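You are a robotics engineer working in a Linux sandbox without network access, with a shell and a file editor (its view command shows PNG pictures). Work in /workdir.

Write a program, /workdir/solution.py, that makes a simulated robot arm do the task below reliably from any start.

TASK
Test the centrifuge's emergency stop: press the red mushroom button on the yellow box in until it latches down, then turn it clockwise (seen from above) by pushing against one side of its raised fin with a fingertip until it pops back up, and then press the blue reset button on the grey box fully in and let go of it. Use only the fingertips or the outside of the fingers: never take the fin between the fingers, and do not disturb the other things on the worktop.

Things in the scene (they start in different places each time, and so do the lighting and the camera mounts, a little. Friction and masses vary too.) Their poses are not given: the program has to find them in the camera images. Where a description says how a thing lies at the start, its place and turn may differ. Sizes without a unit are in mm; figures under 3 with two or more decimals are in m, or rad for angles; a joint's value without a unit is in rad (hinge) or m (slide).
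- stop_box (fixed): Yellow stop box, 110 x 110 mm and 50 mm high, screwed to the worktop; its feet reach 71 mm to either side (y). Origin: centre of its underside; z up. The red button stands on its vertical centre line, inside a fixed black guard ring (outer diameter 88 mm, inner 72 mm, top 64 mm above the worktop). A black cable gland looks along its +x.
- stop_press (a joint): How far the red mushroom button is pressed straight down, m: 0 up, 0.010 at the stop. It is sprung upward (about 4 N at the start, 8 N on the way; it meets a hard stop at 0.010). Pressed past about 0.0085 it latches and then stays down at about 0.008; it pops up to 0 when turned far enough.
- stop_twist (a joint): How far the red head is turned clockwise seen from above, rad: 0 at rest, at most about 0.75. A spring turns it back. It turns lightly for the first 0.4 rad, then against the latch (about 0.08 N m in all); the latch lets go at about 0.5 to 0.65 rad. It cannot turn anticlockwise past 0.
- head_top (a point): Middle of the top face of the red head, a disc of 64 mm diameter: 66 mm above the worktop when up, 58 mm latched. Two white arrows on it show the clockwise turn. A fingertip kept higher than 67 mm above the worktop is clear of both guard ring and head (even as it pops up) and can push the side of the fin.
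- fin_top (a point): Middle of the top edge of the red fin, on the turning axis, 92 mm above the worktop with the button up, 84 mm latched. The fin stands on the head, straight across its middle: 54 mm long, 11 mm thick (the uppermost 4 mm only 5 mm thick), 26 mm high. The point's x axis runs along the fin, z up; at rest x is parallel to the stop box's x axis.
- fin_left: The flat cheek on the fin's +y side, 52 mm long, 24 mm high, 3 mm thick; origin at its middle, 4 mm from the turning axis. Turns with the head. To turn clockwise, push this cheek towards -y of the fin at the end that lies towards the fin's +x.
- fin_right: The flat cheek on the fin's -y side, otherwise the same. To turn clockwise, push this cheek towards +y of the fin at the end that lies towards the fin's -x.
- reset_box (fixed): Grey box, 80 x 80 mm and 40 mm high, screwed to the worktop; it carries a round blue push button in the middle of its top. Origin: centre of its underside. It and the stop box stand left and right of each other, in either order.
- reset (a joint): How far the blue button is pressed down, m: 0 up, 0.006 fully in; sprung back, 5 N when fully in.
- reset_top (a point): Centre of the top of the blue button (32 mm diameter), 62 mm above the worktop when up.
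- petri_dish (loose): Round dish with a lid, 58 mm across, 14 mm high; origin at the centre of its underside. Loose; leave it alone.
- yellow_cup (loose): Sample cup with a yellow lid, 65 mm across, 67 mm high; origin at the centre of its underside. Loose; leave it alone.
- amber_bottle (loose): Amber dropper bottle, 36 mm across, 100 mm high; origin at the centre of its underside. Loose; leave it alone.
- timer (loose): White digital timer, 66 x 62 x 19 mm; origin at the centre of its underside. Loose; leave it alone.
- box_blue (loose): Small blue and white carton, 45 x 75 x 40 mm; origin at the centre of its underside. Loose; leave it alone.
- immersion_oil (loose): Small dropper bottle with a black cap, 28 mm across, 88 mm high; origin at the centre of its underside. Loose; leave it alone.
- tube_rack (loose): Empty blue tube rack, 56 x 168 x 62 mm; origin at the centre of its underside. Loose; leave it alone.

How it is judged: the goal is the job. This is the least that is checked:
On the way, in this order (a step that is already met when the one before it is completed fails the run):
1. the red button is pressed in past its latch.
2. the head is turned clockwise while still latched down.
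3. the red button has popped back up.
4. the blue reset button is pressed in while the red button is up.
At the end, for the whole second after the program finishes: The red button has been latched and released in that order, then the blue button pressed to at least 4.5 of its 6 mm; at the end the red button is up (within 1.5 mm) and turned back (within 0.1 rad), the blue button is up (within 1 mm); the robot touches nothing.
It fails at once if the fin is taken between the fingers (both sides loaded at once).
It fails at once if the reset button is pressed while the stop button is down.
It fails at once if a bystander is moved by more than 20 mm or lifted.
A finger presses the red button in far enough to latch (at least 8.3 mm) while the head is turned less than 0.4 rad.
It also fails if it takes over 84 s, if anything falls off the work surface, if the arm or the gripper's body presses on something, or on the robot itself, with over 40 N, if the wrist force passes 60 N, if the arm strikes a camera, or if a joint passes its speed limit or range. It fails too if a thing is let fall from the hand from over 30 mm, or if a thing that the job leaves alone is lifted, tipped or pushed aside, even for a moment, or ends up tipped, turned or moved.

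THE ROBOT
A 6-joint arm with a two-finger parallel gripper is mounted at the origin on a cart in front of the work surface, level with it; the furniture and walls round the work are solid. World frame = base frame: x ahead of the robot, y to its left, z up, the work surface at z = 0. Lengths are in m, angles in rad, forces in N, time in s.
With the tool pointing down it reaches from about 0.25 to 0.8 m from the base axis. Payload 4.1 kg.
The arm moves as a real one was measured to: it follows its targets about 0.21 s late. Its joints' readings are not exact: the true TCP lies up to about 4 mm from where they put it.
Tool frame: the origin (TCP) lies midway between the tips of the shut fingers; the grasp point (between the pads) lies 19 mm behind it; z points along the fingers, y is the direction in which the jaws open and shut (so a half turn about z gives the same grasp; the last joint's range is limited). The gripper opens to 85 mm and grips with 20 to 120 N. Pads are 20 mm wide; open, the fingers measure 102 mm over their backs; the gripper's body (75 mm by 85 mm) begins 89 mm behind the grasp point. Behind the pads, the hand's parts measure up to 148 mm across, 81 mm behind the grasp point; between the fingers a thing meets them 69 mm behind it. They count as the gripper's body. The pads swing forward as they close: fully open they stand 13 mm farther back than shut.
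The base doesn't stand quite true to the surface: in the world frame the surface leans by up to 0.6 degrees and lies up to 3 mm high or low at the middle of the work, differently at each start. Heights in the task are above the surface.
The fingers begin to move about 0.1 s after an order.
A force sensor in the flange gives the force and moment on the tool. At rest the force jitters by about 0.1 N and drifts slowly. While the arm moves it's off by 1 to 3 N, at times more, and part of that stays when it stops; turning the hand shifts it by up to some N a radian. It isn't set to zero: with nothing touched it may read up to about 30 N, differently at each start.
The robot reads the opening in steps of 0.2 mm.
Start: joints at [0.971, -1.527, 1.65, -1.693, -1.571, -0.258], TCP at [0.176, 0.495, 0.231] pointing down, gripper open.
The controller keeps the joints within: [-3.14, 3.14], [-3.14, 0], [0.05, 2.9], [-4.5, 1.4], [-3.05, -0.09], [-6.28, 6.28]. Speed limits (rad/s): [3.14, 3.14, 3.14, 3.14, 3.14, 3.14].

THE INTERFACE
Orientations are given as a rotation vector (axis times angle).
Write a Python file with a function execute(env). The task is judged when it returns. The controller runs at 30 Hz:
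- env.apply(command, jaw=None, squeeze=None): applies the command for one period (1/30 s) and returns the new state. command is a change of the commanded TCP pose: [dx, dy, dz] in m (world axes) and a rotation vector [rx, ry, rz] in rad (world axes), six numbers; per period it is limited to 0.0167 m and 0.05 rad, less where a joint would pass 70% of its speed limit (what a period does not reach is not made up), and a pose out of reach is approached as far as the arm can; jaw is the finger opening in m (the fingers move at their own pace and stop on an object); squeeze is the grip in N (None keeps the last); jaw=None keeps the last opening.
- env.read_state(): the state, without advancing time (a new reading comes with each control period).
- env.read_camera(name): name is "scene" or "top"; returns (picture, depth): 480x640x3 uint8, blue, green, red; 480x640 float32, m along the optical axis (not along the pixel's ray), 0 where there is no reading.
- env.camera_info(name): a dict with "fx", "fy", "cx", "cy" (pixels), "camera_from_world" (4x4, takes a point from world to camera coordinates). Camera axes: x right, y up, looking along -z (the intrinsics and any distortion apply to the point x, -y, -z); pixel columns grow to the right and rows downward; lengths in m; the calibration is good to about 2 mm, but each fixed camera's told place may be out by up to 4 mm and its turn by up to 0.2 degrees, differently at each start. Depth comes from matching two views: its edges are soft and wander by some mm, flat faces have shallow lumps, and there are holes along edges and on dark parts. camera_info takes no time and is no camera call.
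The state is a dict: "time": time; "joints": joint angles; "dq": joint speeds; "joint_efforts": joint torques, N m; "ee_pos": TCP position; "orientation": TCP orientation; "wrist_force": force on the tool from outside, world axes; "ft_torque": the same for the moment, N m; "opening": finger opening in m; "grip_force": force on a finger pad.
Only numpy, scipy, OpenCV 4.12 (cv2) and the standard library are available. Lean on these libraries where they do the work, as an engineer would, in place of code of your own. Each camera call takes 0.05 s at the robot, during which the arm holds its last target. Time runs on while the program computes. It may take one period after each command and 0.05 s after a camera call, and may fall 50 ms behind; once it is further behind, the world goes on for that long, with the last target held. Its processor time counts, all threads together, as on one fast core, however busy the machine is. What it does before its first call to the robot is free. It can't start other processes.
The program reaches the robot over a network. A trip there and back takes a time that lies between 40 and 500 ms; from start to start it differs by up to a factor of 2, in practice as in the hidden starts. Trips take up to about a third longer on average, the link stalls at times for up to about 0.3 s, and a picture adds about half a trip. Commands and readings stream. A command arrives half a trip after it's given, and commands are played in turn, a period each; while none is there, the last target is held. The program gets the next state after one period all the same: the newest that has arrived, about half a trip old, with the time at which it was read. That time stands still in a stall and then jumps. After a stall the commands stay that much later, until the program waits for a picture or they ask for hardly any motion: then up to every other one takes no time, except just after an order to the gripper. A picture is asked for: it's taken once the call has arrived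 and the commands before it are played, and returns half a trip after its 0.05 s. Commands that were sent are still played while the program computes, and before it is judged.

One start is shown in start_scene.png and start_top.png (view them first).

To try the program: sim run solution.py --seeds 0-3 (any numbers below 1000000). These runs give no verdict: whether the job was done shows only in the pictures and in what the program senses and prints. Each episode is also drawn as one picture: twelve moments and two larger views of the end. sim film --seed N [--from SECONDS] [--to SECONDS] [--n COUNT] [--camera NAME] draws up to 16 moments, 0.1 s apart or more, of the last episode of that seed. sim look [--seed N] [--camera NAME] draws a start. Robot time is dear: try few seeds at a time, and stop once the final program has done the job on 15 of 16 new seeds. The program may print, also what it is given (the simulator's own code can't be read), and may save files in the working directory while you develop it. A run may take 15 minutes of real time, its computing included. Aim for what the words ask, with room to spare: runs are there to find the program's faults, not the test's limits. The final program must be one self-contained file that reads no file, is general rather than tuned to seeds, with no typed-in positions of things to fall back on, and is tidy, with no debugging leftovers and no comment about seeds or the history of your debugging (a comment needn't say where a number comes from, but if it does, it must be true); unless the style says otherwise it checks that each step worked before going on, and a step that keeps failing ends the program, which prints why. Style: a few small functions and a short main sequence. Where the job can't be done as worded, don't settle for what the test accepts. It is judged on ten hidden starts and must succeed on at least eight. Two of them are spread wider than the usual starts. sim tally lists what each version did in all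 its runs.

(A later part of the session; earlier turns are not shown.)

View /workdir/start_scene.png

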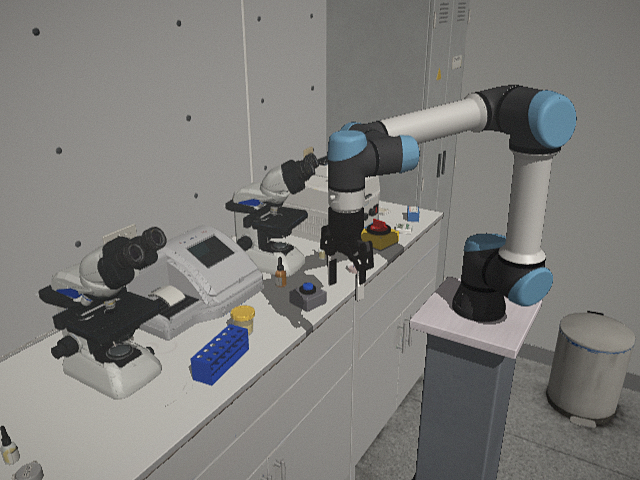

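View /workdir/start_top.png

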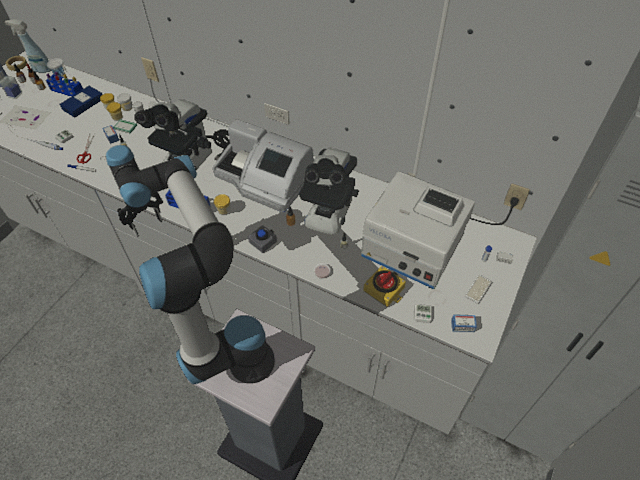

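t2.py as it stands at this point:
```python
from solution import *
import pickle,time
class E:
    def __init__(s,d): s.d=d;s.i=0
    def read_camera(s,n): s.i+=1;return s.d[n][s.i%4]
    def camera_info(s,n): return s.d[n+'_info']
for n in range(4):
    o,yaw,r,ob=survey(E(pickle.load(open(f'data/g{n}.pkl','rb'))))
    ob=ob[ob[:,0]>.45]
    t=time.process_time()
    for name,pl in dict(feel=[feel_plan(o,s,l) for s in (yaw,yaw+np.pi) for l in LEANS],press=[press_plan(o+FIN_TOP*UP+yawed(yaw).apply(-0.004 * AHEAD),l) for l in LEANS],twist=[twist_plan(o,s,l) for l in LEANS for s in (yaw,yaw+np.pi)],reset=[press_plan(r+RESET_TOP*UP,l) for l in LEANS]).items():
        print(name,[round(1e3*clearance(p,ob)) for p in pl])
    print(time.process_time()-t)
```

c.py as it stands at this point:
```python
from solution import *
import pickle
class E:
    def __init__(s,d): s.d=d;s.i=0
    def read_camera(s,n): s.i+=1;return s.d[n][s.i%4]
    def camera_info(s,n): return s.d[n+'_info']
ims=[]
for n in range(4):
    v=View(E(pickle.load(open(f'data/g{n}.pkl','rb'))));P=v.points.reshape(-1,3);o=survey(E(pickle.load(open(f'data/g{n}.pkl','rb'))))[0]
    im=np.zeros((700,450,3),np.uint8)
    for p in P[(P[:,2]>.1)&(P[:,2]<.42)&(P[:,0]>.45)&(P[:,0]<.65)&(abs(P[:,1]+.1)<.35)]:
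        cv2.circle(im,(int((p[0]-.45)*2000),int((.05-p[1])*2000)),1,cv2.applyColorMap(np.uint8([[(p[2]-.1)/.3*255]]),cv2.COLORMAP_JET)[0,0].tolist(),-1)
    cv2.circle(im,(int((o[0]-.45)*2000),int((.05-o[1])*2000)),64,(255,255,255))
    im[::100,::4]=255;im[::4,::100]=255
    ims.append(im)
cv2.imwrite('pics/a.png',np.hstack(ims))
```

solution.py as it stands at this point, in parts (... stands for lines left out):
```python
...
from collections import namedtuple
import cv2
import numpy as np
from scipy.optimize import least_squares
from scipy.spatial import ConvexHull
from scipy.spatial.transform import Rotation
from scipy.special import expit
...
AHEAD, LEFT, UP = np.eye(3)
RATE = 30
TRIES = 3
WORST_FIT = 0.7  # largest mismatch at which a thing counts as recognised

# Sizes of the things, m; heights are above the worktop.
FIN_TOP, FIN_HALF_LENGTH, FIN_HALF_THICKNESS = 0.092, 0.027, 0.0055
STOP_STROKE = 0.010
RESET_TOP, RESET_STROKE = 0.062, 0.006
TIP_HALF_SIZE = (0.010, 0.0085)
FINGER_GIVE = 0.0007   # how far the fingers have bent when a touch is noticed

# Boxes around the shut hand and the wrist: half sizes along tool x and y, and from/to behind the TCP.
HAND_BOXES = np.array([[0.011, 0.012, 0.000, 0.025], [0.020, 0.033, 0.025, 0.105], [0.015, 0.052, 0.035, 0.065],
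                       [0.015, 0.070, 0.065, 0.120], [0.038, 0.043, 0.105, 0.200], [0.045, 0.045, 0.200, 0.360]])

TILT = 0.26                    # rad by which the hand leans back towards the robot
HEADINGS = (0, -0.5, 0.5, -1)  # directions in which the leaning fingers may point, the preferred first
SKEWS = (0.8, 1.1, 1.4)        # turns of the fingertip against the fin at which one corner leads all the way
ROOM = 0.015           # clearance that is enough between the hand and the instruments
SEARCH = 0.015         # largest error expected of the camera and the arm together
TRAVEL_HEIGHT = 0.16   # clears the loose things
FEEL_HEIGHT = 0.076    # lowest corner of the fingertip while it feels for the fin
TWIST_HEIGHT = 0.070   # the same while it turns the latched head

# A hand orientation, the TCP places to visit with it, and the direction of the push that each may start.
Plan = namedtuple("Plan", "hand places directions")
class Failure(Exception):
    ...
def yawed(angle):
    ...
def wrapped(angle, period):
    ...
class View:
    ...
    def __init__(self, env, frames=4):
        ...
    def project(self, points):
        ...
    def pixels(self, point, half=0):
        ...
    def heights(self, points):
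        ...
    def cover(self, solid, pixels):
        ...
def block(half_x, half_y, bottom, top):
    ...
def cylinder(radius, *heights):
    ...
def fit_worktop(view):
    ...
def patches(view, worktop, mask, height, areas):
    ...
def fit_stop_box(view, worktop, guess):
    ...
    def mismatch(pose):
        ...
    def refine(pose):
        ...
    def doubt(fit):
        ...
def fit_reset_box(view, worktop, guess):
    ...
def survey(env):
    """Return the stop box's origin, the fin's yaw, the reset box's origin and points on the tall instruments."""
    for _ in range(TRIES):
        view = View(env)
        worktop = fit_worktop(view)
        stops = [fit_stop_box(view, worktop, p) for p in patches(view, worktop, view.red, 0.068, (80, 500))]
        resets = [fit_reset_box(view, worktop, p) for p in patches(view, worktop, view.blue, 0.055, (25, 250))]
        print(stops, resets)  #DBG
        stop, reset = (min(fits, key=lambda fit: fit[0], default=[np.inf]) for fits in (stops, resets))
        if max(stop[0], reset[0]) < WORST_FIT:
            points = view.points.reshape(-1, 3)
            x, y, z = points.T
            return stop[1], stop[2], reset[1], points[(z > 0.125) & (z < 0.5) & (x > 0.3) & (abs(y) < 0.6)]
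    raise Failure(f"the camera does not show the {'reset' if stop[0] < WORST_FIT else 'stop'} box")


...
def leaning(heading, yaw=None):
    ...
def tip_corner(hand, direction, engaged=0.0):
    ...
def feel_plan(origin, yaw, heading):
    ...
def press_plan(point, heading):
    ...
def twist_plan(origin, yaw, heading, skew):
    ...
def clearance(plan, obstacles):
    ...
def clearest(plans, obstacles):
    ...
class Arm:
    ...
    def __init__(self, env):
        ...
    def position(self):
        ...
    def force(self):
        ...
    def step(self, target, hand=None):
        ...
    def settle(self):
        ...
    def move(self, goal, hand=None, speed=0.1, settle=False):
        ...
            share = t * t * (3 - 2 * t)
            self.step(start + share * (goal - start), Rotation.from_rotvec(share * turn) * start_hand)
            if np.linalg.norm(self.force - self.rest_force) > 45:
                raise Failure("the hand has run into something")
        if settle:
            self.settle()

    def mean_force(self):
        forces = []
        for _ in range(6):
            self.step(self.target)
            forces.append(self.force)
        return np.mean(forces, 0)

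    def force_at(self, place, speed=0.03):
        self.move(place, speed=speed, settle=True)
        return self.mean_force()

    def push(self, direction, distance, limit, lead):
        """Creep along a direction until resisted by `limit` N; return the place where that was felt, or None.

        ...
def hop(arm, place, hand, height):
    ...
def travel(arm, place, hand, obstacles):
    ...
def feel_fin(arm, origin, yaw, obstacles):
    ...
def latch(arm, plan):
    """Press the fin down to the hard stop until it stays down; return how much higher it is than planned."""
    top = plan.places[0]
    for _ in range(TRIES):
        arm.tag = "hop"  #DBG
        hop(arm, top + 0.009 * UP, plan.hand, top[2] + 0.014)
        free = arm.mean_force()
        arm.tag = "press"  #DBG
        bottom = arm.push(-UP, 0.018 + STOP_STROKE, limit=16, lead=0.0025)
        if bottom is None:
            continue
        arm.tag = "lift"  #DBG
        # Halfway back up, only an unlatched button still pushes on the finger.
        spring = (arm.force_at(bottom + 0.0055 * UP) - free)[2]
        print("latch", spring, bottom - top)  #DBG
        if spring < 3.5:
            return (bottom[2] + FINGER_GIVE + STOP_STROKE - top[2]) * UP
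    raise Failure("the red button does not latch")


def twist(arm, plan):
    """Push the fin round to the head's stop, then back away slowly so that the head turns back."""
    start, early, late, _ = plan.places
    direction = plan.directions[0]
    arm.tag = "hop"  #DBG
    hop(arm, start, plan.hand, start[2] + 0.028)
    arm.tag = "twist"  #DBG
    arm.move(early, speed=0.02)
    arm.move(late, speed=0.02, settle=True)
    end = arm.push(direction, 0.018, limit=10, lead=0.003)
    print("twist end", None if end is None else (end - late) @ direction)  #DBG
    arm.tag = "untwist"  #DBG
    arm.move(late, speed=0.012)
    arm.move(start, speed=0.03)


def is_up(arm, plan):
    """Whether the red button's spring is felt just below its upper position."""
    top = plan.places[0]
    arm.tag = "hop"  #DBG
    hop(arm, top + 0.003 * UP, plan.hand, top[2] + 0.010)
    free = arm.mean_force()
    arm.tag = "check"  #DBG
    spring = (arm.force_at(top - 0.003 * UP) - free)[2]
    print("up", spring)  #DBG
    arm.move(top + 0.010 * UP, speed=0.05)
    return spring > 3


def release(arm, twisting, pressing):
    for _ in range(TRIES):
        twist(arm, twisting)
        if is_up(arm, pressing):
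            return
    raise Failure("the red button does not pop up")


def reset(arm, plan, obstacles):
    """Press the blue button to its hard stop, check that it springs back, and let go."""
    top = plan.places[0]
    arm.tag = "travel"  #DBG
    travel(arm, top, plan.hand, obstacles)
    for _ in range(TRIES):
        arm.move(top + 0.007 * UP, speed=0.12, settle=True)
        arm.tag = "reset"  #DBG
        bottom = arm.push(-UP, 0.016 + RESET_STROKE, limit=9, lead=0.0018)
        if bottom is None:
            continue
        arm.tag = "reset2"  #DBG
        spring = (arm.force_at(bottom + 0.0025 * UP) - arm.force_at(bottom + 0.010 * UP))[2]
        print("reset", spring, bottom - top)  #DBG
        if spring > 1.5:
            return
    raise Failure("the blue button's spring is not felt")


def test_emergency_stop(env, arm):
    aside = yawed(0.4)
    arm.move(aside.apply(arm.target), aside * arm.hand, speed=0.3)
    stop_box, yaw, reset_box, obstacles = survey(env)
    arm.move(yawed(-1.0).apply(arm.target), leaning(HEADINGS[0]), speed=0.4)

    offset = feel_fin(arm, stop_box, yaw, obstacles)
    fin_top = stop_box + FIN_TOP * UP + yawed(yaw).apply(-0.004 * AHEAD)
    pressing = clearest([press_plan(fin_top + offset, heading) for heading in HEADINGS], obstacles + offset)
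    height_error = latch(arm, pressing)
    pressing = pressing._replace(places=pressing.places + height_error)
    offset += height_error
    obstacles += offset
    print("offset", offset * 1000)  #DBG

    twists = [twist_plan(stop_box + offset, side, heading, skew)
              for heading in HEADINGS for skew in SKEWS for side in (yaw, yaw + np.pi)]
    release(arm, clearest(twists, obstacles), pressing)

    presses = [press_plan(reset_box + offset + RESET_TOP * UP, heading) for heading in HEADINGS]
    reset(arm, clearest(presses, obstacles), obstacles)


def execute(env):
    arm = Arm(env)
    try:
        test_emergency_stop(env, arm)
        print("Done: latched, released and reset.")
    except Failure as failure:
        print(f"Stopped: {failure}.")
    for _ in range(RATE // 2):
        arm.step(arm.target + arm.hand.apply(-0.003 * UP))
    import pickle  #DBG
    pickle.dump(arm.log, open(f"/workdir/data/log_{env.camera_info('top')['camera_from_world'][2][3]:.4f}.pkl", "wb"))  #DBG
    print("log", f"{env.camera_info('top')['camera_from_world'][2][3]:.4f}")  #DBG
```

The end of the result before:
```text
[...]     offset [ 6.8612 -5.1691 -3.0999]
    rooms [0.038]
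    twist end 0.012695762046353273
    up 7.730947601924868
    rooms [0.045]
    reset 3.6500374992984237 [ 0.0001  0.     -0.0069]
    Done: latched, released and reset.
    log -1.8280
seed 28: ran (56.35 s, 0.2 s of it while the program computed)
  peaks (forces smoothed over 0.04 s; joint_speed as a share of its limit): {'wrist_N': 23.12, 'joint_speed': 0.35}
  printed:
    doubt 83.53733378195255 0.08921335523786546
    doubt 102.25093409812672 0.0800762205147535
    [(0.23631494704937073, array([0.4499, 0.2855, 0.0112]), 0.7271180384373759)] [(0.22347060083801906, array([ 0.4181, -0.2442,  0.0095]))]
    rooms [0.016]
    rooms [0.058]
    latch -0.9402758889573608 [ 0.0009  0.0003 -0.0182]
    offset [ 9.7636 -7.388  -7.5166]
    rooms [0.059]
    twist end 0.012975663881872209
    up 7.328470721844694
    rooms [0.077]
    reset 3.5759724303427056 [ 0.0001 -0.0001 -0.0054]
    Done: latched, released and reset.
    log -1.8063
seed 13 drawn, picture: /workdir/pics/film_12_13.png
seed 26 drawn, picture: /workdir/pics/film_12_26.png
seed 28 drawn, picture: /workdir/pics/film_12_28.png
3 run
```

```bash
cd /workdir; python3 - <<'E'
s=open('solution.py').read()
def rep(a,b):
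    global s
    assert a in s,a
    s=s.replace(a,b)
rep('''            points = view.points.reshape(-1, 3)
            x, y, z = points.T
            return stop[1], stop[2], reset[1], points[(z > 0.125) & (z < 0.5) & (x > 0.3) & (abs(y) < 0.6)]
''','''            # Whatever the worktop seems to lie beyond its tolerance is the camera's error.
            level = (stop[1][2] + reset[1][2]) / 2
            error = (level - np.clip(level, -WORKTOP_TOLERANCE, WORKTOP_TOLERANCE)) * UP
            points = view.points.reshape(-1, 3) - error
            x, y, z = points.T
            tall = points[(z > 0.125) & (z < 0.5) & (x > 0.3) & (abs(y) < 0.6)]
            return stop[1] - error, stop[2], reset[1] - error, tall
''')
rep('RESET_TOP, RESET_STROKE = 0.062, 0.006\n','RESET_TOP, RESET_STROKE = 0.062, 0.006\nWORKTOP_TOLERANCE = 0.003\n')
rep('SEARCH = 0.015 ','SEARCH = 0.017 ')
rep('0.018 + STOP_STROKE','0.022 + STOP_STROKE')
rep('''        if spring < 3.5:
''','''        if spring < 3.5:
            print(f"Red button latched: {spring:.1f} N of spring force left.")
''')
rep('''    arm.move(top + 0.010 * UP, speed=0.05)
    return spring > 3
''','''    arm.move(top + 0.010 * UP, speed=0.05)
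    return spring
''')
rep('def is_up(','def stop_spring(')
rep('''"""Whether the red button's spring is felt just below its upper position."""''','''"""The force felt just below the red button's upper position; there is none while it is latched."""''')
rep('''def release(arm, twisting, pressing):
''','''def release(arm, twisting, pressing):
    """Twist the head until the red button is found to be up."""
''')
rep('''        if is_up(arm, pressing):
''','''        spring = stop_spring(arm, pressing)
        if spring > 3:
            print(f"Red button up again: its spring pushes with {spring:.1f} N.")
''')
rep('''        if spring > 1.5:
''','''        if spring > 1.5:
            print(f"Blue button pressed {1000 * (top - bottom)[2]:.1f} mm and springing back with {spring:.1f} N.")
''')
rep('''    end = arm.push(direction, 0.018,''','''    arm.push(direction, 0.018,''')
rep('''    direction = plan.directions[0]
''','')
rep('arm.push(direction, 0.018,','arm.push(plan.directions[0], 0.018,')
rep('''    obstacles += offset
''','''    obstacles += offset
    print(f"The fin lies {np.round(1000 * offset, 1)} mm from where the camera put it.")
''')
rep('''    aside = yawed(0.4)
''','''    aside = yawed(0.4)  # swings the arm out of the camera's view of the worktop
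''')
rep('''    for _ in range(RATE // 2):
        arm.step(arm.target + arm.hand.apply(-0.003 * UP))
''','''    arm.withdraw()
''')
rep('''    def mean_force(self):
''','''    def withdraw(self):
        """Draw the hand back along its fingers, whatever the wrist feels."""
        for _ in range(20):
            self.step(self.target + self.hand.apply([0, 0, -0.002]))

    def mean_force(self):
        """The wrist force, averaged while the arm holds still."""
''')
rep('''    def force_at(self, place, speed=0.03):
        self.move(place, speed=speed,''','''    def force_at(self, place):
        self.move(place, speed=0.03,''')
rep('def test_emergency_stop(env, arm):','def run_test(env, arm):');rep('test_emergency_stop(env, arm)','run_test(env, arm)')
s=''.join(l for l in s.splitlines(True) if '#DBG' not in l)
open('solution.py','w').write(s)
E
sed -n 1,60p solution.py; sed -n '/^def survey/,$p' solution.py; awk 'length>120' solution.py
```

```text
"""Test the emergency stop: latch the red button, twist it free, press the blue reset button.

The top camera finds both boxes; touching the fin then removes the camera's and the arm's error.
All work is done with the shut fingertips, the hand leaning back from the instruments behind the boxes.
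"""
from collections import namedtuple

import cv2
import numpy as np
from scipy.optimize import least_squares
from scipy.spatial import ConvexHull
from scipy.spatial.transform import Rotation
from scipy.special import expit

AHEAD, LEFT, UP = np.eye(3)
RATE = 30
TRIES = 3
WORST_FIT = 0.7  # largest mismatch at which a thing counts as recognised

# Sizes of the things, m; heights are above the worktop.
FIN_TOP, FIN_HALF_LENGTH, FIN_HALF_THICKNESS = 0.092, 0.027, 0.0055
STOP_STROKE = 0.010
RESET_TOP, RESET_STROKE = 0.062, 0.006
WORKTOP_TOLERANCE = 0.003
TIP_HALF_SIZE = (0.010, 0.0085)
FINGER_GIVE = 0.0007   # how far the fingers have bent when a touch is noticed

# Boxes around the shut hand and the wrist: half sizes along tool x and y, and from/to behind the TCP.
HAND_BOXES = np.array([[0.011, 0.012, 0.000, 0.025], [0.020, 0.033, 0.025, 0.105], [0.015, 0.052, 0.035, 0.065],
                       [0.015, 0.070, 0.065, 0.120], [0.038, 0.043, 0.105, 0.200], [0.045, 0.045, 0.200, 0.360]])

TILT = 0.26                    # rad by which the hand leans back towards the robot
HEADINGS = (0, -0.5, 0.5, -1)  # directions in which the leaning fingers may point, the preferred first
SKEWS = (0.8, 1.1, 1.4)        # turns of the fingertip against the fin at which one corner leads all the way
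ROOM = 0.015           # clearance that is enough between the hand and the instruments
SEARCH = 0.017         # largest error expected of the camera and the arm together
TRAVEL_HEIGHT = 0.16   # clears the loose things
FEEL_HEIGHT = 0.076    # lowest corner of the fingertip while it feels for the fin
TWIST_HEIGHT = 0.070   # the same while it turns the latched head

# A hand orientation, the TCP places to visit with it, and the direction of the push that each may start.
Plan = namedtuple("Plan", "hand places directions")


class Failure(Exception):
    """A step did not work; the message says why."""


def yawed(angle):
    return Rotation.from_rotvec(angle * UP)


def wrapped(angle, period):
    return (angle + period / 2) % period - period / 2


# ---------------------------------------------------------------- seeing

class View:
    """A few averaged frames of the top camera, as colour masks and world points."""
def survey(env):
    """Return the stop box's origin, the fin's yaw, the reset box's origin and points on the tall instruments."""
    for _ in range(TRIES):
        view = View(env)
        worktop = fit_worktop(view)
        stops = [fit_stop_box(view, worktop, p) for p in patches(view, worktop, view.red, 0.068, (80, 500))]
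        resets = [fit_reset_box(view, worktop, p) for p in patches(view, worktop, view.blue, 0.055, (25, 250))]
        stop, reset = (min(fits, key=lambda fit: fit[0], default=[np.inf]) for fits in (stops, resets))
        if max(stop[0], reset[0]) < WORST_FIT:
            # Whatever the worktop seems to lie beyond its tolerance is the camera's error.
            level = (stop[1][2] + reset[1][2]) / 2
            error = (level - np.clip(level, -WORKTOP_TOLERANCE, WORKTOP_TOLERANCE)) * UP
            points = view.points.reshape(-1, 3) - error
            x, y, z = points.T
            tall = points[(z > 0.125) & (z < 0.5) & (x > 0.3) & (abs(y) < 0.6)]
            return stop[1] - error, stop[2], reset[1] - error, tall
    raise Failure(f"the camera does not show the {'reset' if stop[0] < WORST_FIT else 'stop'} box")


# ---------------------------------------------------------------- planning

def leaning(heading, yaw=None):
    """The leaning hand; given a yaw, spun as little as will set the fingertip's sides square to it."""
    spin = 0.0 if yaw is None else wrapped(yaw - heading, np.pi / 2)
    return yawed(heading) * Rotation.from_rotvec(-TILT * LEFT) * yawed(spin) * Rotation.from_rotvec(np.pi * AHEAD)


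def tip_corner(hand, direction, engaged=0.0):
    """The point of the fingertip's last `engaged` m that leads in a direction, relative to the TCP."""
    corners = hand.apply(block(*TIP_HALF_SIZE, -engaged, 0))
    return corners[np.argmax(corners @ direction)]


def feel_plan(origin, yaw, heading):
    """Fingertip against a cheek, where a push turns the head anticlockwise into its stop; then against the end."""
    along, across = yawed(yaw).apply([AHEAD, LEFT])
    hand = leaning(heading, yaw)
    axis = origin + (FEEL_HEIGHT - tip_corner(hand, -UP)[2]) * UP
    cheek = axis - 0.017 * along + (FIN_HALF_THICKNESS - tip_corner(hand, -across, 0.008) @ across) * across
    end = axis - (FIN_HALF_LENGTH + tip_corner(hand, along, 0.008) @ along) * along
    return Plan(hand, [cheek + SEARCH * across, end - SEARCH * along], [-across, along])


def press_plan(point, heading):
    """The fingertip's lowest edge on a point."""
    hand = leaning(heading)
    return Plan(hand, [point + hand.apply(TIP_HALF_SIZE[0] * AHEAD)], [-UP])


def twist_plan(origin, yaw, heading, skew):
    """A corner of the fingertip beside the end of a cheek, then following it round to the head's stop."""
    hand = leaning(heading, yaw - skew)
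    corner = tip_corner(hand, yawed(yaw - 0.35).apply(LEFT))
    axis = origin + [-corner[0], -corner[1], TWIST_HEIGHT - tip_corner(hand, -UP)[2]]
    places = [axis + yawed(yaw - turn).apply([-0.021, -FIN_HALF_THICKNESS - gap, 0])
              for turn, gap in ((0, 0.006), (0.15, 0), (0.35, 0), (0.75, 0))]
    return Plan(hand, places, [yawed(yaw - 0.55).apply(LEFT)])


def clearance(plan, obstacles):
    """Least distance from the hand to the obstacles, each of which also blocks what it hides below it."""
    near = obstacles[np.linalg.norm((obstacles - plan.places[0])[:, :2], axis=1) < 0.2]
    near = np.vstack([near - drop * UP for drop in (0, 0.03, 0.06)])
    least = np.inf
    for place in plan.places:
        x, y, z = plan.hand.inv().apply(near - place).T
        for half_x, half_y, start, end in HAND_BOXES:
            outside = np.max([abs(x) - half_x, abs(y) - half_y, z + start, -z - end], axis=0)
            least = outside.min(initial=least)
    return least


def clearest(plans, obstacles):
    """The first plan with room enough, or else the one with the most."""
    rooms = []
    for plan in plans:
        rooms.append(clearance(plan, obstacles))
        if rooms[-1] > ROOM:
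            break
    if max(rooms) < -0.005:
        raise Failure("there is no room for the hand")
    return plans[np.argmax(rooms)]


# ---------------------------------------------------------------- moving

class Arm:
    """Keeps the commanded pose and moves it, freely or until the wrist feels a force."""

    def __init__(self, env):
        self.env = env
        self.state = env.read_state()
        self.target = self.position
        self.hand = Rotation.from_rotvec(self.state["orientation"])
        self.rest_force = self.force

    @property
    def position(self):
        return np.array(self.state["ee_pos"])

    @property
    def force(self):
        return np.array(self.state["wrist_force"])

    def step(self, target, hand=None):
        hand = self.hand if hand is None else hand
        command = np.concatenate([target - self.target, (hand * self.hand.inv()).as_rotvec()])
        self.state = self.env.apply(command, jaw=0.0, squeeze=60)
        self.target, self.hand = target, hand

    def settle(self):
        """Wait until the readings show the arm at rest on its target."""
        for _ in range(2 * RATE):
            self.step(self.target)
            if np.linalg.norm(self.position - self.target) < 0.001 and np.abs(self.state["dq"]).max() < 0.012:
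                return
        if np.linalg.norm(self.position - self.target) > 0.004:
            raise Failure("the arm does not reach its target")

    def move(self, goal, hand=None, speed=0.1, settle=False):
        """Move in a straight line, starting and stopping smoothly."""
        start, start_hand = self.target, self.hand
        turn = np.zeros(3) if hand is None else (hand * start_hand.inv()).as_rotvec()
        seconds = max(1.5 * np.linalg.norm(goal - start) / speed, 1.25 * np.linalg.norm(turn), 0.3)
        for t in np.linspace(0, 1, int(RATE * seconds) + 2)[1:]:
            share = t * t * (3 - 2 * t)
            self.step(start + share * (goal - start), Rotation.from_rotvec(share * turn) * start_hand)
            if np.linalg.norm(self.force - self.rest_force) > 45:
                raise Failure("the hand has run into something")
        if settle:
            self.settle()

    def withdraw(self):
        """Draw the hand back along its fingers, whatever the wrist feels."""
        for _ in range(20):
            self.step(self.target + self.hand.apply([0, 0, -0.002]))

    def mean_force(self):
        """The wrist force, averaged while the arm holds still."""
        forces = []
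        for _ in range(6):
            self.step(self.target)
            forces.append(self.force)
        return np.mean(forces, 0)

    def force_at(self, place):
        self.move(place, speed=0.03, settle=True)
        return self.mean_force()

    def push(self, direction, distance, limit, lead):
        """Creep along a direction until resisted by `limit` N; return the place where that was felt, or None.

        The target never gets more than `lead` ahead of the last reading, which bounds the overshoot
        however late the readings are.
        """
        zero, start, done = self.mean_force(), self.target, 0.0
        for _ in range(15 * RATE):
            place = self.position
            reached = (place - start) @ direction
            if (zero - self.force) @ direction > limit:
                self.step(start + reached * direction)
                return place
            if reached > distance:
                return None
            done = max(done, min(done + 0.008 / RATE, reached + lead))
            self.step(start + done * direction)
        raise Failure("the arm does not advance")


def hop(arm, place, hand, height):
    """Rise to a height, cross to above a place while turning the hand, and come down on it."""
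    arm.move(np.array([*arm.target[:2], max(height, arm.target[2])]))
    arm.move(np.array([*place[:2], height]), hand)
    arm.move(place, speed=0.06, settle=True)


def travel(arm, place, hand, obstacles):
    """Go to above a place along a lane in front of the instruments, above the loose things."""
    lane = np.percentile(obstacles[:, 0], 1) - 0.09
    above = np.array([place[0] - 0.025, place[1], TRAVEL_HEIGHT])
    if arm.target[2] < TRAVEL_HEIGHT:
        arm.move(np.array([arm.target[0] - 0.015, arm.target[1], TRAVEL_HEIGHT]), speed=0.15)
    arm.move(np.array([min(arm.target[0], lane), *arm.target[1:]]), speed=0.15)
    arm.move(np.array([min(above[0], lane), *above[1:]]), hand, speed=0.35)
    arm.move(above, speed=0.15)


# ---------------------------------------------------------------- the job

def feel_fin(arm, origin, yaw, obstacles):
    """Touch a cheek and an end of the fin; return how far it lies from where the camera put it."""
    plan = clearest([feel_plan(origin, side, heading) for side in (yaw, yaw + np.pi) for heading in HEADINGS], obstacles)
    travel(arm, plan.places[0], plan.hand, obstacles)
    offset = np.zeros(3)
    for part, place, direction in zip(("cheek", "end"), plan.places, plan.directions):
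        for _ in range(TRIES):
            hop(arm, place + offset, plan.hand, place[2] + 0.03)
            touch = arm.push(direction, 2 * SEARCH, limit=5, lead=0.0035)
            if touch is not None:
                break
        else:
            raise Failure(f"the fin's {part} is not where the camera shows it")
        offset += ((touch - place) @ direction - SEARCH - FINGER_GIVE) * direction
        arm.move(touch - 0.005 * direction)
    return offset


def latch(arm, plan):
    """Press the fin down to the hard stop until it stays down; return how much higher it is than planned."""
    top = plan.places[0]
    for _ in range(TRIES):
        hop(arm, top + 0.009 * UP, plan.hand, top[2] + 0.014)
        free = arm.mean_force()
        bottom = arm.push(-UP, 0.022 + STOP_STROKE, limit=16, lead=0.0025)
        if bottom is None:
            continue
        # Halfway back up, only an unlatched button still pushes on the finger.
        spring = (arm.force_at(bottom + 0.0055 * UP) - free)[2]
        if spring < 3.5:
            print(f"Red button latched: {spring:.1f} N of spring force left.")
            return (bottom[2] + FINGER_GIVE + STOP_STROKE - top[2]) * UP
    raise Failure("the red button does not latch")


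def twist(arm, plan):
    """Push the fin round to the head's stop, then back away slowly so that the head turns back."""
    start, early, late, _ = plan.places
    hop(arm, start, plan.hand, start[2] + 0.028)
    arm.move(early, speed=0.02)
    arm.move(late, speed=0.02, settle=True)
    arm.push(plan.directions[0], 0.018, limit=10, lead=0.003)
    arm.move(late, speed=0.012)
    arm.move(start, speed=0.03)


def stop_spring(arm, plan):
    """The force felt just below the red button's upper position; there is none while it is latched."""
    top = plan.places[0]
    hop(arm, top + 0.003 * UP, plan.hand, top[2] + 0.010)
    free = arm.mean_force()
    spring = (arm.force_at(top - 0.003 * UP) - free)[2]
    arm.move(top + 0.010 * UP, speed=0.05)
    return spring


def release(arm, twisting, pressing):
    """Twist the head until the red button is found to be up."""
    for _ in range(TRIES):
        twist(arm, twisting)
        spring = stop_spring(arm, pressing)
        if spring > 3:
            print(f"Red button up again: its spring pushes with {spring:.1f} N.")
            return
    raise Failure("the red button does not pop up")


def reset(arm, plan, obstacles):
    """Press the blue button to its hard stop, check that it springs back, and let go."""
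    top = plan.places[0]
    travel(arm, top, plan.hand, obstacles)
    for _ in range(TRIES):
        arm.move(top + 0.007 * UP, speed=0.12, settle=True)
        bottom = arm.push(-UP, 0.016 + RESET_STROKE, limit=9, lead=0.0018)
        if bottom is None:
            continue
        spring = (arm.force_at(bottom + 0.0025 * UP) - arm.force_at(bottom + 0.010 * UP))[2]
        if spring > 1.5:
            print(f"Blue button pressed {1000 * (top - bottom)[2]:.1f} mm and springing back with {spring:.1f} N.")
            return
    raise Failure("the blue button's spring is not felt")


def run_test(env, arm):
    aside = yawed(0.4)  # swings the arm out of the camera's view of the worktop
    arm.move(aside.apply(arm.target), aside * arm.hand, speed=0.3)
    stop_box, yaw, reset_box, obstacles = survey(env)
    arm.move(yawed(-1.0).apply(arm.target), leaning(HEADINGS[0]), speed=0.4)

    offset = feel_fin(arm, stop_box, yaw, obstacles)
    fin_top = stop_box + FIN_TOP * UP + yawed(yaw).apply(-0.004 * AHEAD)
    pressing = clearest([press_plan(fin_top + offset, heading) for heading in HEADINGS], obstacles + offset)
    height_error = latch(arm, pressing)
    pressing = pressing._replace(places=pressing.places + height_error)
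    offset += height_error
    obstacles += offset
    print(f"The fin lies {np.round(1000 * offset, 1)} mm from where the camera put it.")

    twists = [twist_plan(stop_box + offset, side, heading, skew)
              for heading in HEADINGS for skew in SKEWS for side in (yaw, yaw + np.pi)]
    release(arm, clearest(twists, obstacles), pressing)

    presses = [press_plan(reset_box + offset + RESET_TOP * UP, heading) for heading in HEADINGS]
    reset(arm, clearest(presses, obstacles), obstacles)


def execute(env):
    arm = Arm(env)
    try:
        run_test(env, arm)
        print("Done: latched, released and reset.")
    except Failure as failure:
        print(f"Stopped: {failure}.")
    arm.withdraw()
    plan = clearest([feel_plan(origin, side, heading) for side in (yaw, yaw + np.pi) for heading in HEADINGS], obstacles)
```

```bash
cd /workdir; python3 - <<'E'
s=open('solution.py').read()
def rep(a,b):
    global s
    assert a in s,a
    s=s.replace(a,b)
def between(a,b,new):
    global s
    i=s.index(a);j=s.index(b,i);s=s[:i]+new+s[j:]
rep('''and the direction of the push that each may start.
Plan = namedtuple("Plan", "hand places directions")''','''and the direction in which it pushes.
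Plan = namedtuple("Plan", "hand places direction")''')
between('def feel_plan','def press_plan','''def feel_plan(hand, point, direction):
    """The fingertip a search length short of touching an upright face; `point` is on the worktop below the face."""
    back = tip_corner(hand, direction, 0.008) @ direction + SEARCH
    start = point - back * direction + (FEEL_HEIGHT - tip_corner(hand, -UP)[2]) * UP
    return Plan(hand, [start, start + SEARCH * direction], direction)


def cheek_plan(origin, yaw, heading):
    """Touch a cheek where that holds the head anticlockwise against its stop."""
    turn = yawed(yaw)
    return feel_plan(leaning(heading, yaw), origin + turn.apply([-0.017, FIN_HALF_THICKNESS, 0]), turn.apply(-LEFT))


def end_plan(origin, yaw, heading):
    """Touch an end of the fin, slightly askew so that the fingertip cannot bear on both cheeks."""
    along = yawed(yaw).apply(AHEAD)
    plan = feel_plan(leaning(heading, yaw), origin - FIN_HALF_LENGTH * along, along)
    return plan._replace(hand=plan.hand * yawed(-0.15))


''')
rep('AHEAD)], [-UP])','AHEAD)], -UP)')
rep('[yawed(yaw - 0.55).apply(LEFT)])','yawed(yaw - 0.55).apply(LEFT))')
rep('plan.directions[0]','plan.direction')
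between('def feel_fin','def latch','''def feel(arm, plan, part):
    """Touch a part of the fin; return how far it lies from where it was expected."""
    start, expected = plan.places
    for _ in range(TRIES):
        hop(arm, start, plan.hand, start[2] + 0.03)
        touch = arm.push(plan.direction, 2 * SEARCH, limit=5, lead=0.0035)
        if touch is not None:
            arm.move(touch - 0.005 * plan.direction)
            return ((touch - expected) @ plan.direction - FINGER_GIVE) * plan.direction
    raise Failure(f"the fin's {part} is not where the camera shows it")


def locate_fin(arm, origin, yaw, obstacles):
    """Touch a cheek and an end of the fin; return how far it lies from where the camera put it."""
    stances = [(side, heading) for side in (yaw, yaw + np.pi) for heading in HEADINGS]
    plan = clearest([cheek_plan(origin, *stance) for stance in stances], obstacles)
    travel(arm, plan.places[0], plan.hand, obstacles)
    offset = feel(arm, plan, "cheek")
    plan = clearest([end_plan(origin + offset, *stance) for stance in stances], obstacles + offset)
    return offset + feel(arm, plan, "end")


''')
rep('feel_fin(arm','locate_fin(arm')
rep('places=pressing.places + height_error','places=[pressing.places[0] + height_error]')
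rep('''f"Blue button pressed {1000 * (top - bottom)[2]:.1f} mm and springing back with {spring:.1f} N."''','''f"Blue button in: stop {1000 * (top - bottom)[2]:.1f} mm below its expected top, spring {spring:.1f} N."''')
rep('''ROOM = 0.015           #''','''ROOM = 0.015                   #''')
for k in ('SEARCH = 0.017         #','TRAVEL_HEIGHT = 0.16   #','FEEL_HEIGHT = 0.076    #','TWIST_HEIGHT = 0.070   #'): rep(k,k[:-1]+'        #')
open('solution.py','w').write(s)
E
awk 'length>120' solution.py; python3 -c "
exec(open('t2.py').read().split('for n in')[0])
for n in range(4):
  o,yaw,r,ob=survey(E(pickle.load(open(f'data/g{n}.pkl','rb'))));ob=ob[ob[:,0]>.45]
  for f in (cheek_plan,end_plan): print([round(1e3*clearance(f(o,s,h),ob)) for s in (yaw,yaw+np.pi) for h in HEADINGS])
p=end_plan(np.zeros(3),0,0);print(p.places,p.hand.as_matrix());print(cheek_plan(np.zeros(3),0,0).places)"; sim run solution.py --seeds 100-103
```

```text
            print(f"Blue button in: stop {1000 * (top - bottom)[2]:.1f} mm below its expected top, spring {spring:.1f} N.")
[29, 30, -6, 30, -10, -6, -18, -6]
[19, 19, -6, 19, 6, -5, -4, -22]
[91, 95, 87, 90, 59, 61, 54, 52]
[94, 96, 92, 98, 45, 46, 39, 58]
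[52, 50, 51, 47, 33, 32, 34, 26]
[82, 78, 81, 75, 9, 9, 9, 1]
[59, 60, 55, 28, 29, 30, 29, -4]
[65, 65, 61, 38, 1, -1, -1, -15]
[array([-0.0536639 ,  0.        ,  0.07857081]), array([-0.0366639 ,  0.        ,  0.07857081])] [[ 9.55538460e-01  1.44415514e-01  2.57080552e-01]
 [ 1.49438132e-01 -9.88771078e-01 -1.21430643e-16]
 [ 2.54193814e-01  3.84176376e-02 -9.66389978e-01]]
[array([-0.017     ,  0.031     ,  0.07857081]), array([-0.017     ,  0.014     ,  0.07857081])]
seed 100: ran (56.53 s, 0.17 s of it while the program computed)
  peaks (forces smoothed over 0.04 s; joint_speed as a share of its limit): {'wrist_N': 25.11, 'joint_speed': 0.31}
  printed:
    Red button latched: -0.1 N of spring force left.
    The fin lies [3.3 1.2 3.8] mm from where the camera put it.
    Red button up again: its spring pushes with 7.1 N.
    Blue button in: stop 7.3 mm below its expected top, spring 3.7 N.
    Done: latched, released and reset.
seed 101: ran (53.08 s, 0.16 s of it while the program computed)
  peaks (forces smoothed over 0.04 s; joint_speed as a share of its limit): {'wrist_N': 25.5, 'joint_speed': 0.37}
  printed:
    Red button latched: -1.2 N of spring force left.
    The fin lies [-4.5 -5.4  1.2] mm from where the camera put it.
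    Red button up again: its spring pushes with 6.7 N.
    Blue button in: stop 5.2 mm below its expected top, spring 3.8 N.
    Done: latched, released and reset.
seed 102: ran (54.2 s, 0.17 s of it while the program computed)
  peaks (forces smoothed over 0.04 s; joint_speed as a share of its limit): {'wrist_N': 24.09, 'joint_speed': 0.31}
  printed:
    Red button latched: -0.8 N of spring force left.
    The fin lies [ -9.1 -10.5   2.9] mm from where the camera put it.
    Red button up again: its spring pushes with 7.5 N.
    Blue button in: stop 7.5 mm below its expected top, spring 3.8 N.
    Done: latched, released and reset.
seed 103: ran (53.73 s, 0.17 s of it while the program computed)
  peaks (forces smoothed over 0.04 s; joint_speed as a share of its limit): {'wrist_N': 23.84, 'joint_speed': 0.37}
  printed:
    Red button latched: -0.3 N of spring force left.
    The fin lies [  3.  -12.   -2.8] mm from where the camera put it.
    Red button up again: its spring pushes with 7.2 N.
    Blue button in: stop 3.2 mm below its expected top, spring 3.8 N.
    Done: latched, released and reset.
seed 100 drawn, picture: /workdir/pics/film_16_100.png
seed 101 drawn, picture: /workdir/pics/film_16_101.png
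seed 102 drawn, picture: /workdir/pics/film_16_102.png
seed 103 drawn, picture: /workdir/pics/film_16_103.png
4 run
```

```bash
cd /workdir; python3 - <<'E'
s=open('solution.py').read()
s=s.replace('SEARCH = 0.017','SEARCH = 0.020').replace('''            print(f"Blue button in: stop {1000 * (top - bottom)[2]:.1f} mm below its expected top, spring {spring:.1f} N.")''','''            depth = 1000 * (top - bottom)[2]
            print(f"Blue button in: hard stop {depth:.1f} mm below its expected top, spring {spring:.1f} N.")''').replace('range(15 * RATE)','range(20 * RATE)')
open('solution.py','w').write(s)
E
sim run solution.py --seeds 200-207 | grep -v drawn | sed 's/(forces smoothed.*limit)//'
```

```text
seed 200: ran (54.68 s, 0.17 s of it while the program computed)
  peaks : {'wrist_N': 23.67, 'joint_speed': 0.35}
  printed:
    Red button latched: -0.4 N of spring force left.
    The fin lies [ 5.1  0.3 -0.2] mm from where the camera put it.
    Red button up again: its spring pushes with 7.1 N.
    Blue button in: hard stop 7.0 mm below its expected top, spring 3.4 N.
    Done: latched, released and reset.
seed 201: ran (53.34 s, 0.18 s of it while the program computed)
  peaks : {'wrist_N': 25.43, 'joint_speed': 0.33}
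  printed:
    Red button latched: -0.2 N of spring force left.
    The fin lies [ 2.  -4.9 -0.8] mm from where the camera put it.
    Red button up again: its spring pushes with 7.2 N.
    Blue button in: hard stop 5.0 mm below its expected top, spring 4.2 N.
    Done: latched, released and reset.
seed 202: ran (55.68 s, 0.17 s of it while the program computed)
  peaks : {'wrist_N': 24.88, 'joint_speed': 0.35}
  printed:
    Red button latched: -0.3 N of spring force left.
    The fin lies [-0.5 -4.8 -3.9] mm from where the camera put it.
    Red button up again: its spring pushes with 6.8 N.
    Blue button in: hard stop 6.2 mm below its expected top, spring 4.1 N.
    Done: latched, released and reset.
seed 203: ran (54.53 s, 0.17 s of it while the program computed)
  peaks : {'wrist_N': 27.16, 'joint_speed': 0.33}
  printed:
    Red button latched: -0.7 N of spring force left.
    The fin lies [  2.6 -12.    2.4] mm from where the camera put it.
    Red button up again: its spring pushes with 6.4 N.
    Blue button in: hard stop 5.4 mm below its expected top, spring 4.1 N.
    Done: latched, released and reset.
seed 204: ran (57.2 s, 0.16 s of it while the program computed)
  peaks : {'wrist_N': 25.7, 'joint_speed': 0.3}
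  printed:
    Red button latched: -0.1 N of spring force left.
    The fin lies [-5.5 -1.2  0.2] mm from where the camera put it.
    Red button up again: its spring pushes with 7.3 N.
    Blue button in: hard stop 7.0 mm below its expected top, spring 3.8 N.
    Done: latched, released and reset.
seed 205: ran (59.29 s, 0.14 s of it while the program computed)
  peaks : {'wrist_N': 24.76, 'joint_speed': 0.32}
  printed:
    Red button latched: -0.6 N of spring force left.
    The fin lies [ 3.7 -4.8 -2.5] mm from where the camera put it.
    Red button up again: its spring pushes with 7.2 N.
    Blue button in: hard stop 5.6 mm below its expected top, spring 3.6 N.
    Done: latched, released and reset.
seed 206: ran (58.38 s, 0.15 s of it while the program computed)
  peaks : {'wrist_N': 25.73, 'joint_speed': 0.39}
  printed:
    Red button latched: -0.5 N of spring force left.
    The fin lies [ 1.4 -5.1  1.5] mm from where the camera put it.
    Red button up again: its spring pushes with 7.6 N.
    Blue button in: hard stop 6.9 mm below its expected top, spring 3.8 N.
    Done: latched, released and reset.
seed 207: ran (55.91 s, 0.17 s of it while the program computed)
  peaks : {'wrist_N': 23.77, 'joint_speed': 0.36}
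  printed:
    Red button latched: -1.0 N of spring force left.
    The fin lies [ 8.2 -5.1  0.8] mm from where the camera put it.
    Red button up again: its spring pushes with 7.0 N.
    Blue button in: hard stop 6.5 mm below its expected top, spring 4.3 N.
    Done: latched, released and reset.
8 run
```

```bash
cd /workdir; sim run solution.py --seeds 208-215 | grep -v drawn | sed 's/(forces smoothed.*limit)//'; sim tally; python3 - <<'E'
import cv2,glob,numpy as np
ims=[]
for s in range(200,216):
    im=cv2.imread(glob.glob(f'pics/film_*_{s}.png')[0])
    ims.append(cv2.resize(im[800:1000,760:1040],None,fx=1.7,fy=1.7,interpolation=cv2.INTER_CUBIC))
cv2.imwrite('pics/a.png',np.vstack([np.hstack(ims[i:i+4]) for i in range(0,16,4)]))
E
```

View /workdir/pics/a.png

```text
seed 208: ran (56.85 s, 0.17 s of it while the program computed)
  peaks : {'wrist_N': 23.18, 'joint_speed': 0.35}
  printed:
    Red button latched: -0.7 N of spring force left.
    The fin lies [ 5.3 -1.  -1.3] mm from where the camera put it.
    Red button up again: its spring pushes with 7.1 N.
    Blue button in: hard stop 4.7 mm below its expected top, spring 3.9 N.
    Done: latched, released and reset.
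seed 209: ran (50.72 s, 0.17 s of it while the program computed)
  peaks : {'wrist_N': 23.96, 'joint_speed': 0.29}
  printed:
    Red button latched: -0.2 N of spring force left.
    The fin lies [1.9 1.7 5.5] mm from where the camera put it.
    Red button up again: its spring pushes with 7.3 N.
    Blue button in: hard stop 6.5 mm below its expected top, spring 3.8 N.
    Done: latched, released and reset.
seed 210: ran (58.07 s, 0.16 s of it while the program computed)
  peaks : {'wrist_N': 27.33, 'joint_speed': 0.39}
  printed:
    Red button latched: -0.4 N of spring force left.
    The fin lies [-2.6  2.1  2. ] mm from where the camera put it.
    Red button up again: its spring pushes with 6.7 N.
    Blue button in: hard stop 4.4 mm below its expected top, spring 4.0 N.
    Done: latched, released and reset.
seed 211: ran (57.81 s, 0.16 s of it while the program computed)
  peaks : {'wrist_N': 26.12, 'joint_speed': 0.39}
  printed:
    Red button latched: -0.6 N of spring force left.
    The fin lies [ 4.4 -2.3 -2.5] mm from where the camera put it.
    Red button up again: its spring pushes with 7.6 N.
    Blue button in: hard stop 7.2 mm below its expected top, spring 3.3 N.
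    Done: latched, released and reset.
seed 212: ran (55.87 s, 0.14 s of it while the program computed)
  peaks : {'wrist_N': 26.05, 'joint_speed': 0.29}
  printed:
    Red button latched: -0.6 N of spring force left.
    The fin lies [-2.4 -3.2  0.1] mm from where the camera put it.
    Red button up again: its spring pushes with 7.0 N.
    Blue button in: hard stop 5.8 mm below its expected top, spring 3.7 N.
    Done: latched, released and reset.
seed 213: ran (54.47 s, 0.21 s of it while the program computed)
  peaks : {'wrist_N': 20.87, 'joint_speed': 0.33}
  printed:
    Red button latched: -0.5 N of spring force left.
    The fin lies [ 6.2 -6.7 -1.9] mm from where the camera put it.
    Red button up again: its spring pushes with 6.8 N.
    Blue button in: hard stop 4.8 mm below its expected top, spring 4.1 N.
    Done: latched, released and reset.
seed 214: ran (54.08 s, 0.17 s of it while the program computed)
  peaks : {'wrist_N': 24.52, 'joint_speed': 0.39}
  printed:
    Red button latched: 0.4 N of spring force left.
    The fin lies [-0.7 -1.5  1.5] mm from where the camera put it.
    Red button up again: its spring pushes with 6.8 N.
    Blue button in: hard stop 5.9 mm below its expected top, spring 3.4 N.
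    Done: latched, released and reset.
seed 215: ran (55.6 s, 0.17 s of it while the program computed)
  peaks : {'wrist_N': 23.64, 'joint_speed': 0.31}
  printed:
    Red button latched: -0.7 N of spring force left.
    The fin lies [-0.8 -6.7  4.4] mm from where the camera put it.
    Red button up again: its spring pushes with 6.6 N.
    Blue button in: hard stop 7.0 mm below its expected top, spring 4.0 N.
    Done: latched, released and reset.
8 run
version 1, grab.py: 4 runs, on seeds 0-3; peak wrist force 0 N, highest fall 0 mm, largest shift of a thing to be left alone 0 mm
version 2, solution.py: 2 runs, on seeds 1-2; peak wrist force 62 N, highest fall 0 mm, largest shift of a thing to be left alone 0 mm
version 3, solution.py: 3 runs, on seeds 0-2; peak wrist force 38 N, highest fall 0 mm, largest shift of a thing to be left alone 0 mm
version 4, solution.py: 3 runs, on seeds 13,26,28; peak wrist force 26 N, highest fall 0 mm, largest shift of a thing to be left alone 0 mm
version 5, solution.py: 4 runs, on seeds 100-103; peak wrist force 26 N, highest fall 0 mm, largest shift of a thing to be left alone 0 mm
version 6, solution.py as it stands: 16 runs, on seeds 200-215; peak wrist force 27 N, highest fall 0 mm, largest shift of a thing to be left alone 0 mm
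```

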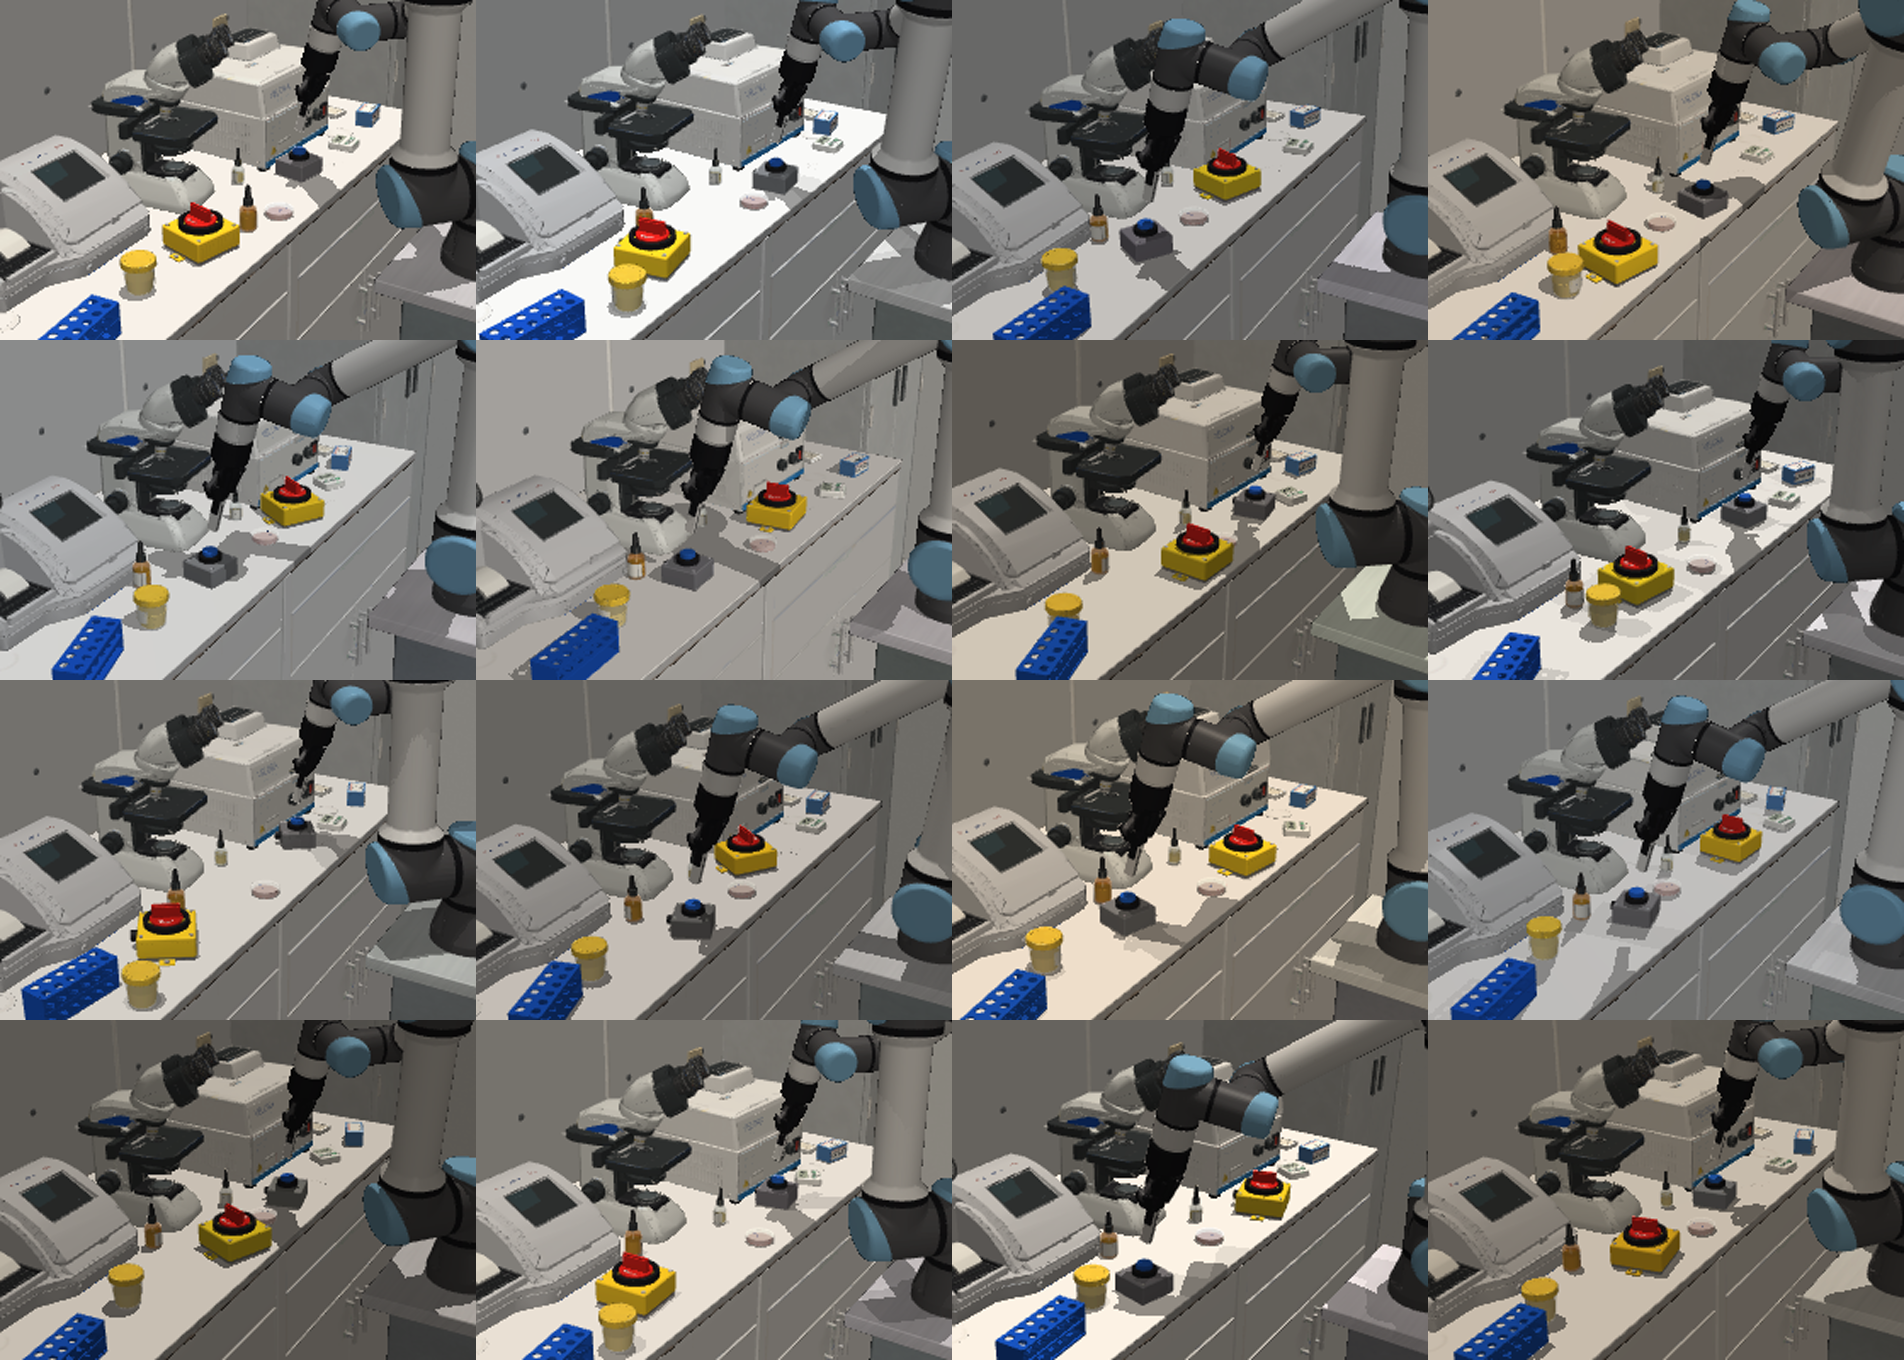

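```bash
cd /workdir; rm -rf data __pycache__ c.py h.py v.py t.py t2.py t3.py t4.py per.py pl.py pk.py grab.py; grep -nE "DBG|pickle|open\(|seed" solution.py; ls; sim tally | tail -1
```

```text
pics
solution.py
start_scene.png
start_top.png
version 6, solution.py as it stands: 16 runs, on seeds 200-215; peak wrist force 27 N, highest fall 0 mm, largest shift of a thing to be left alone 0 mm
```

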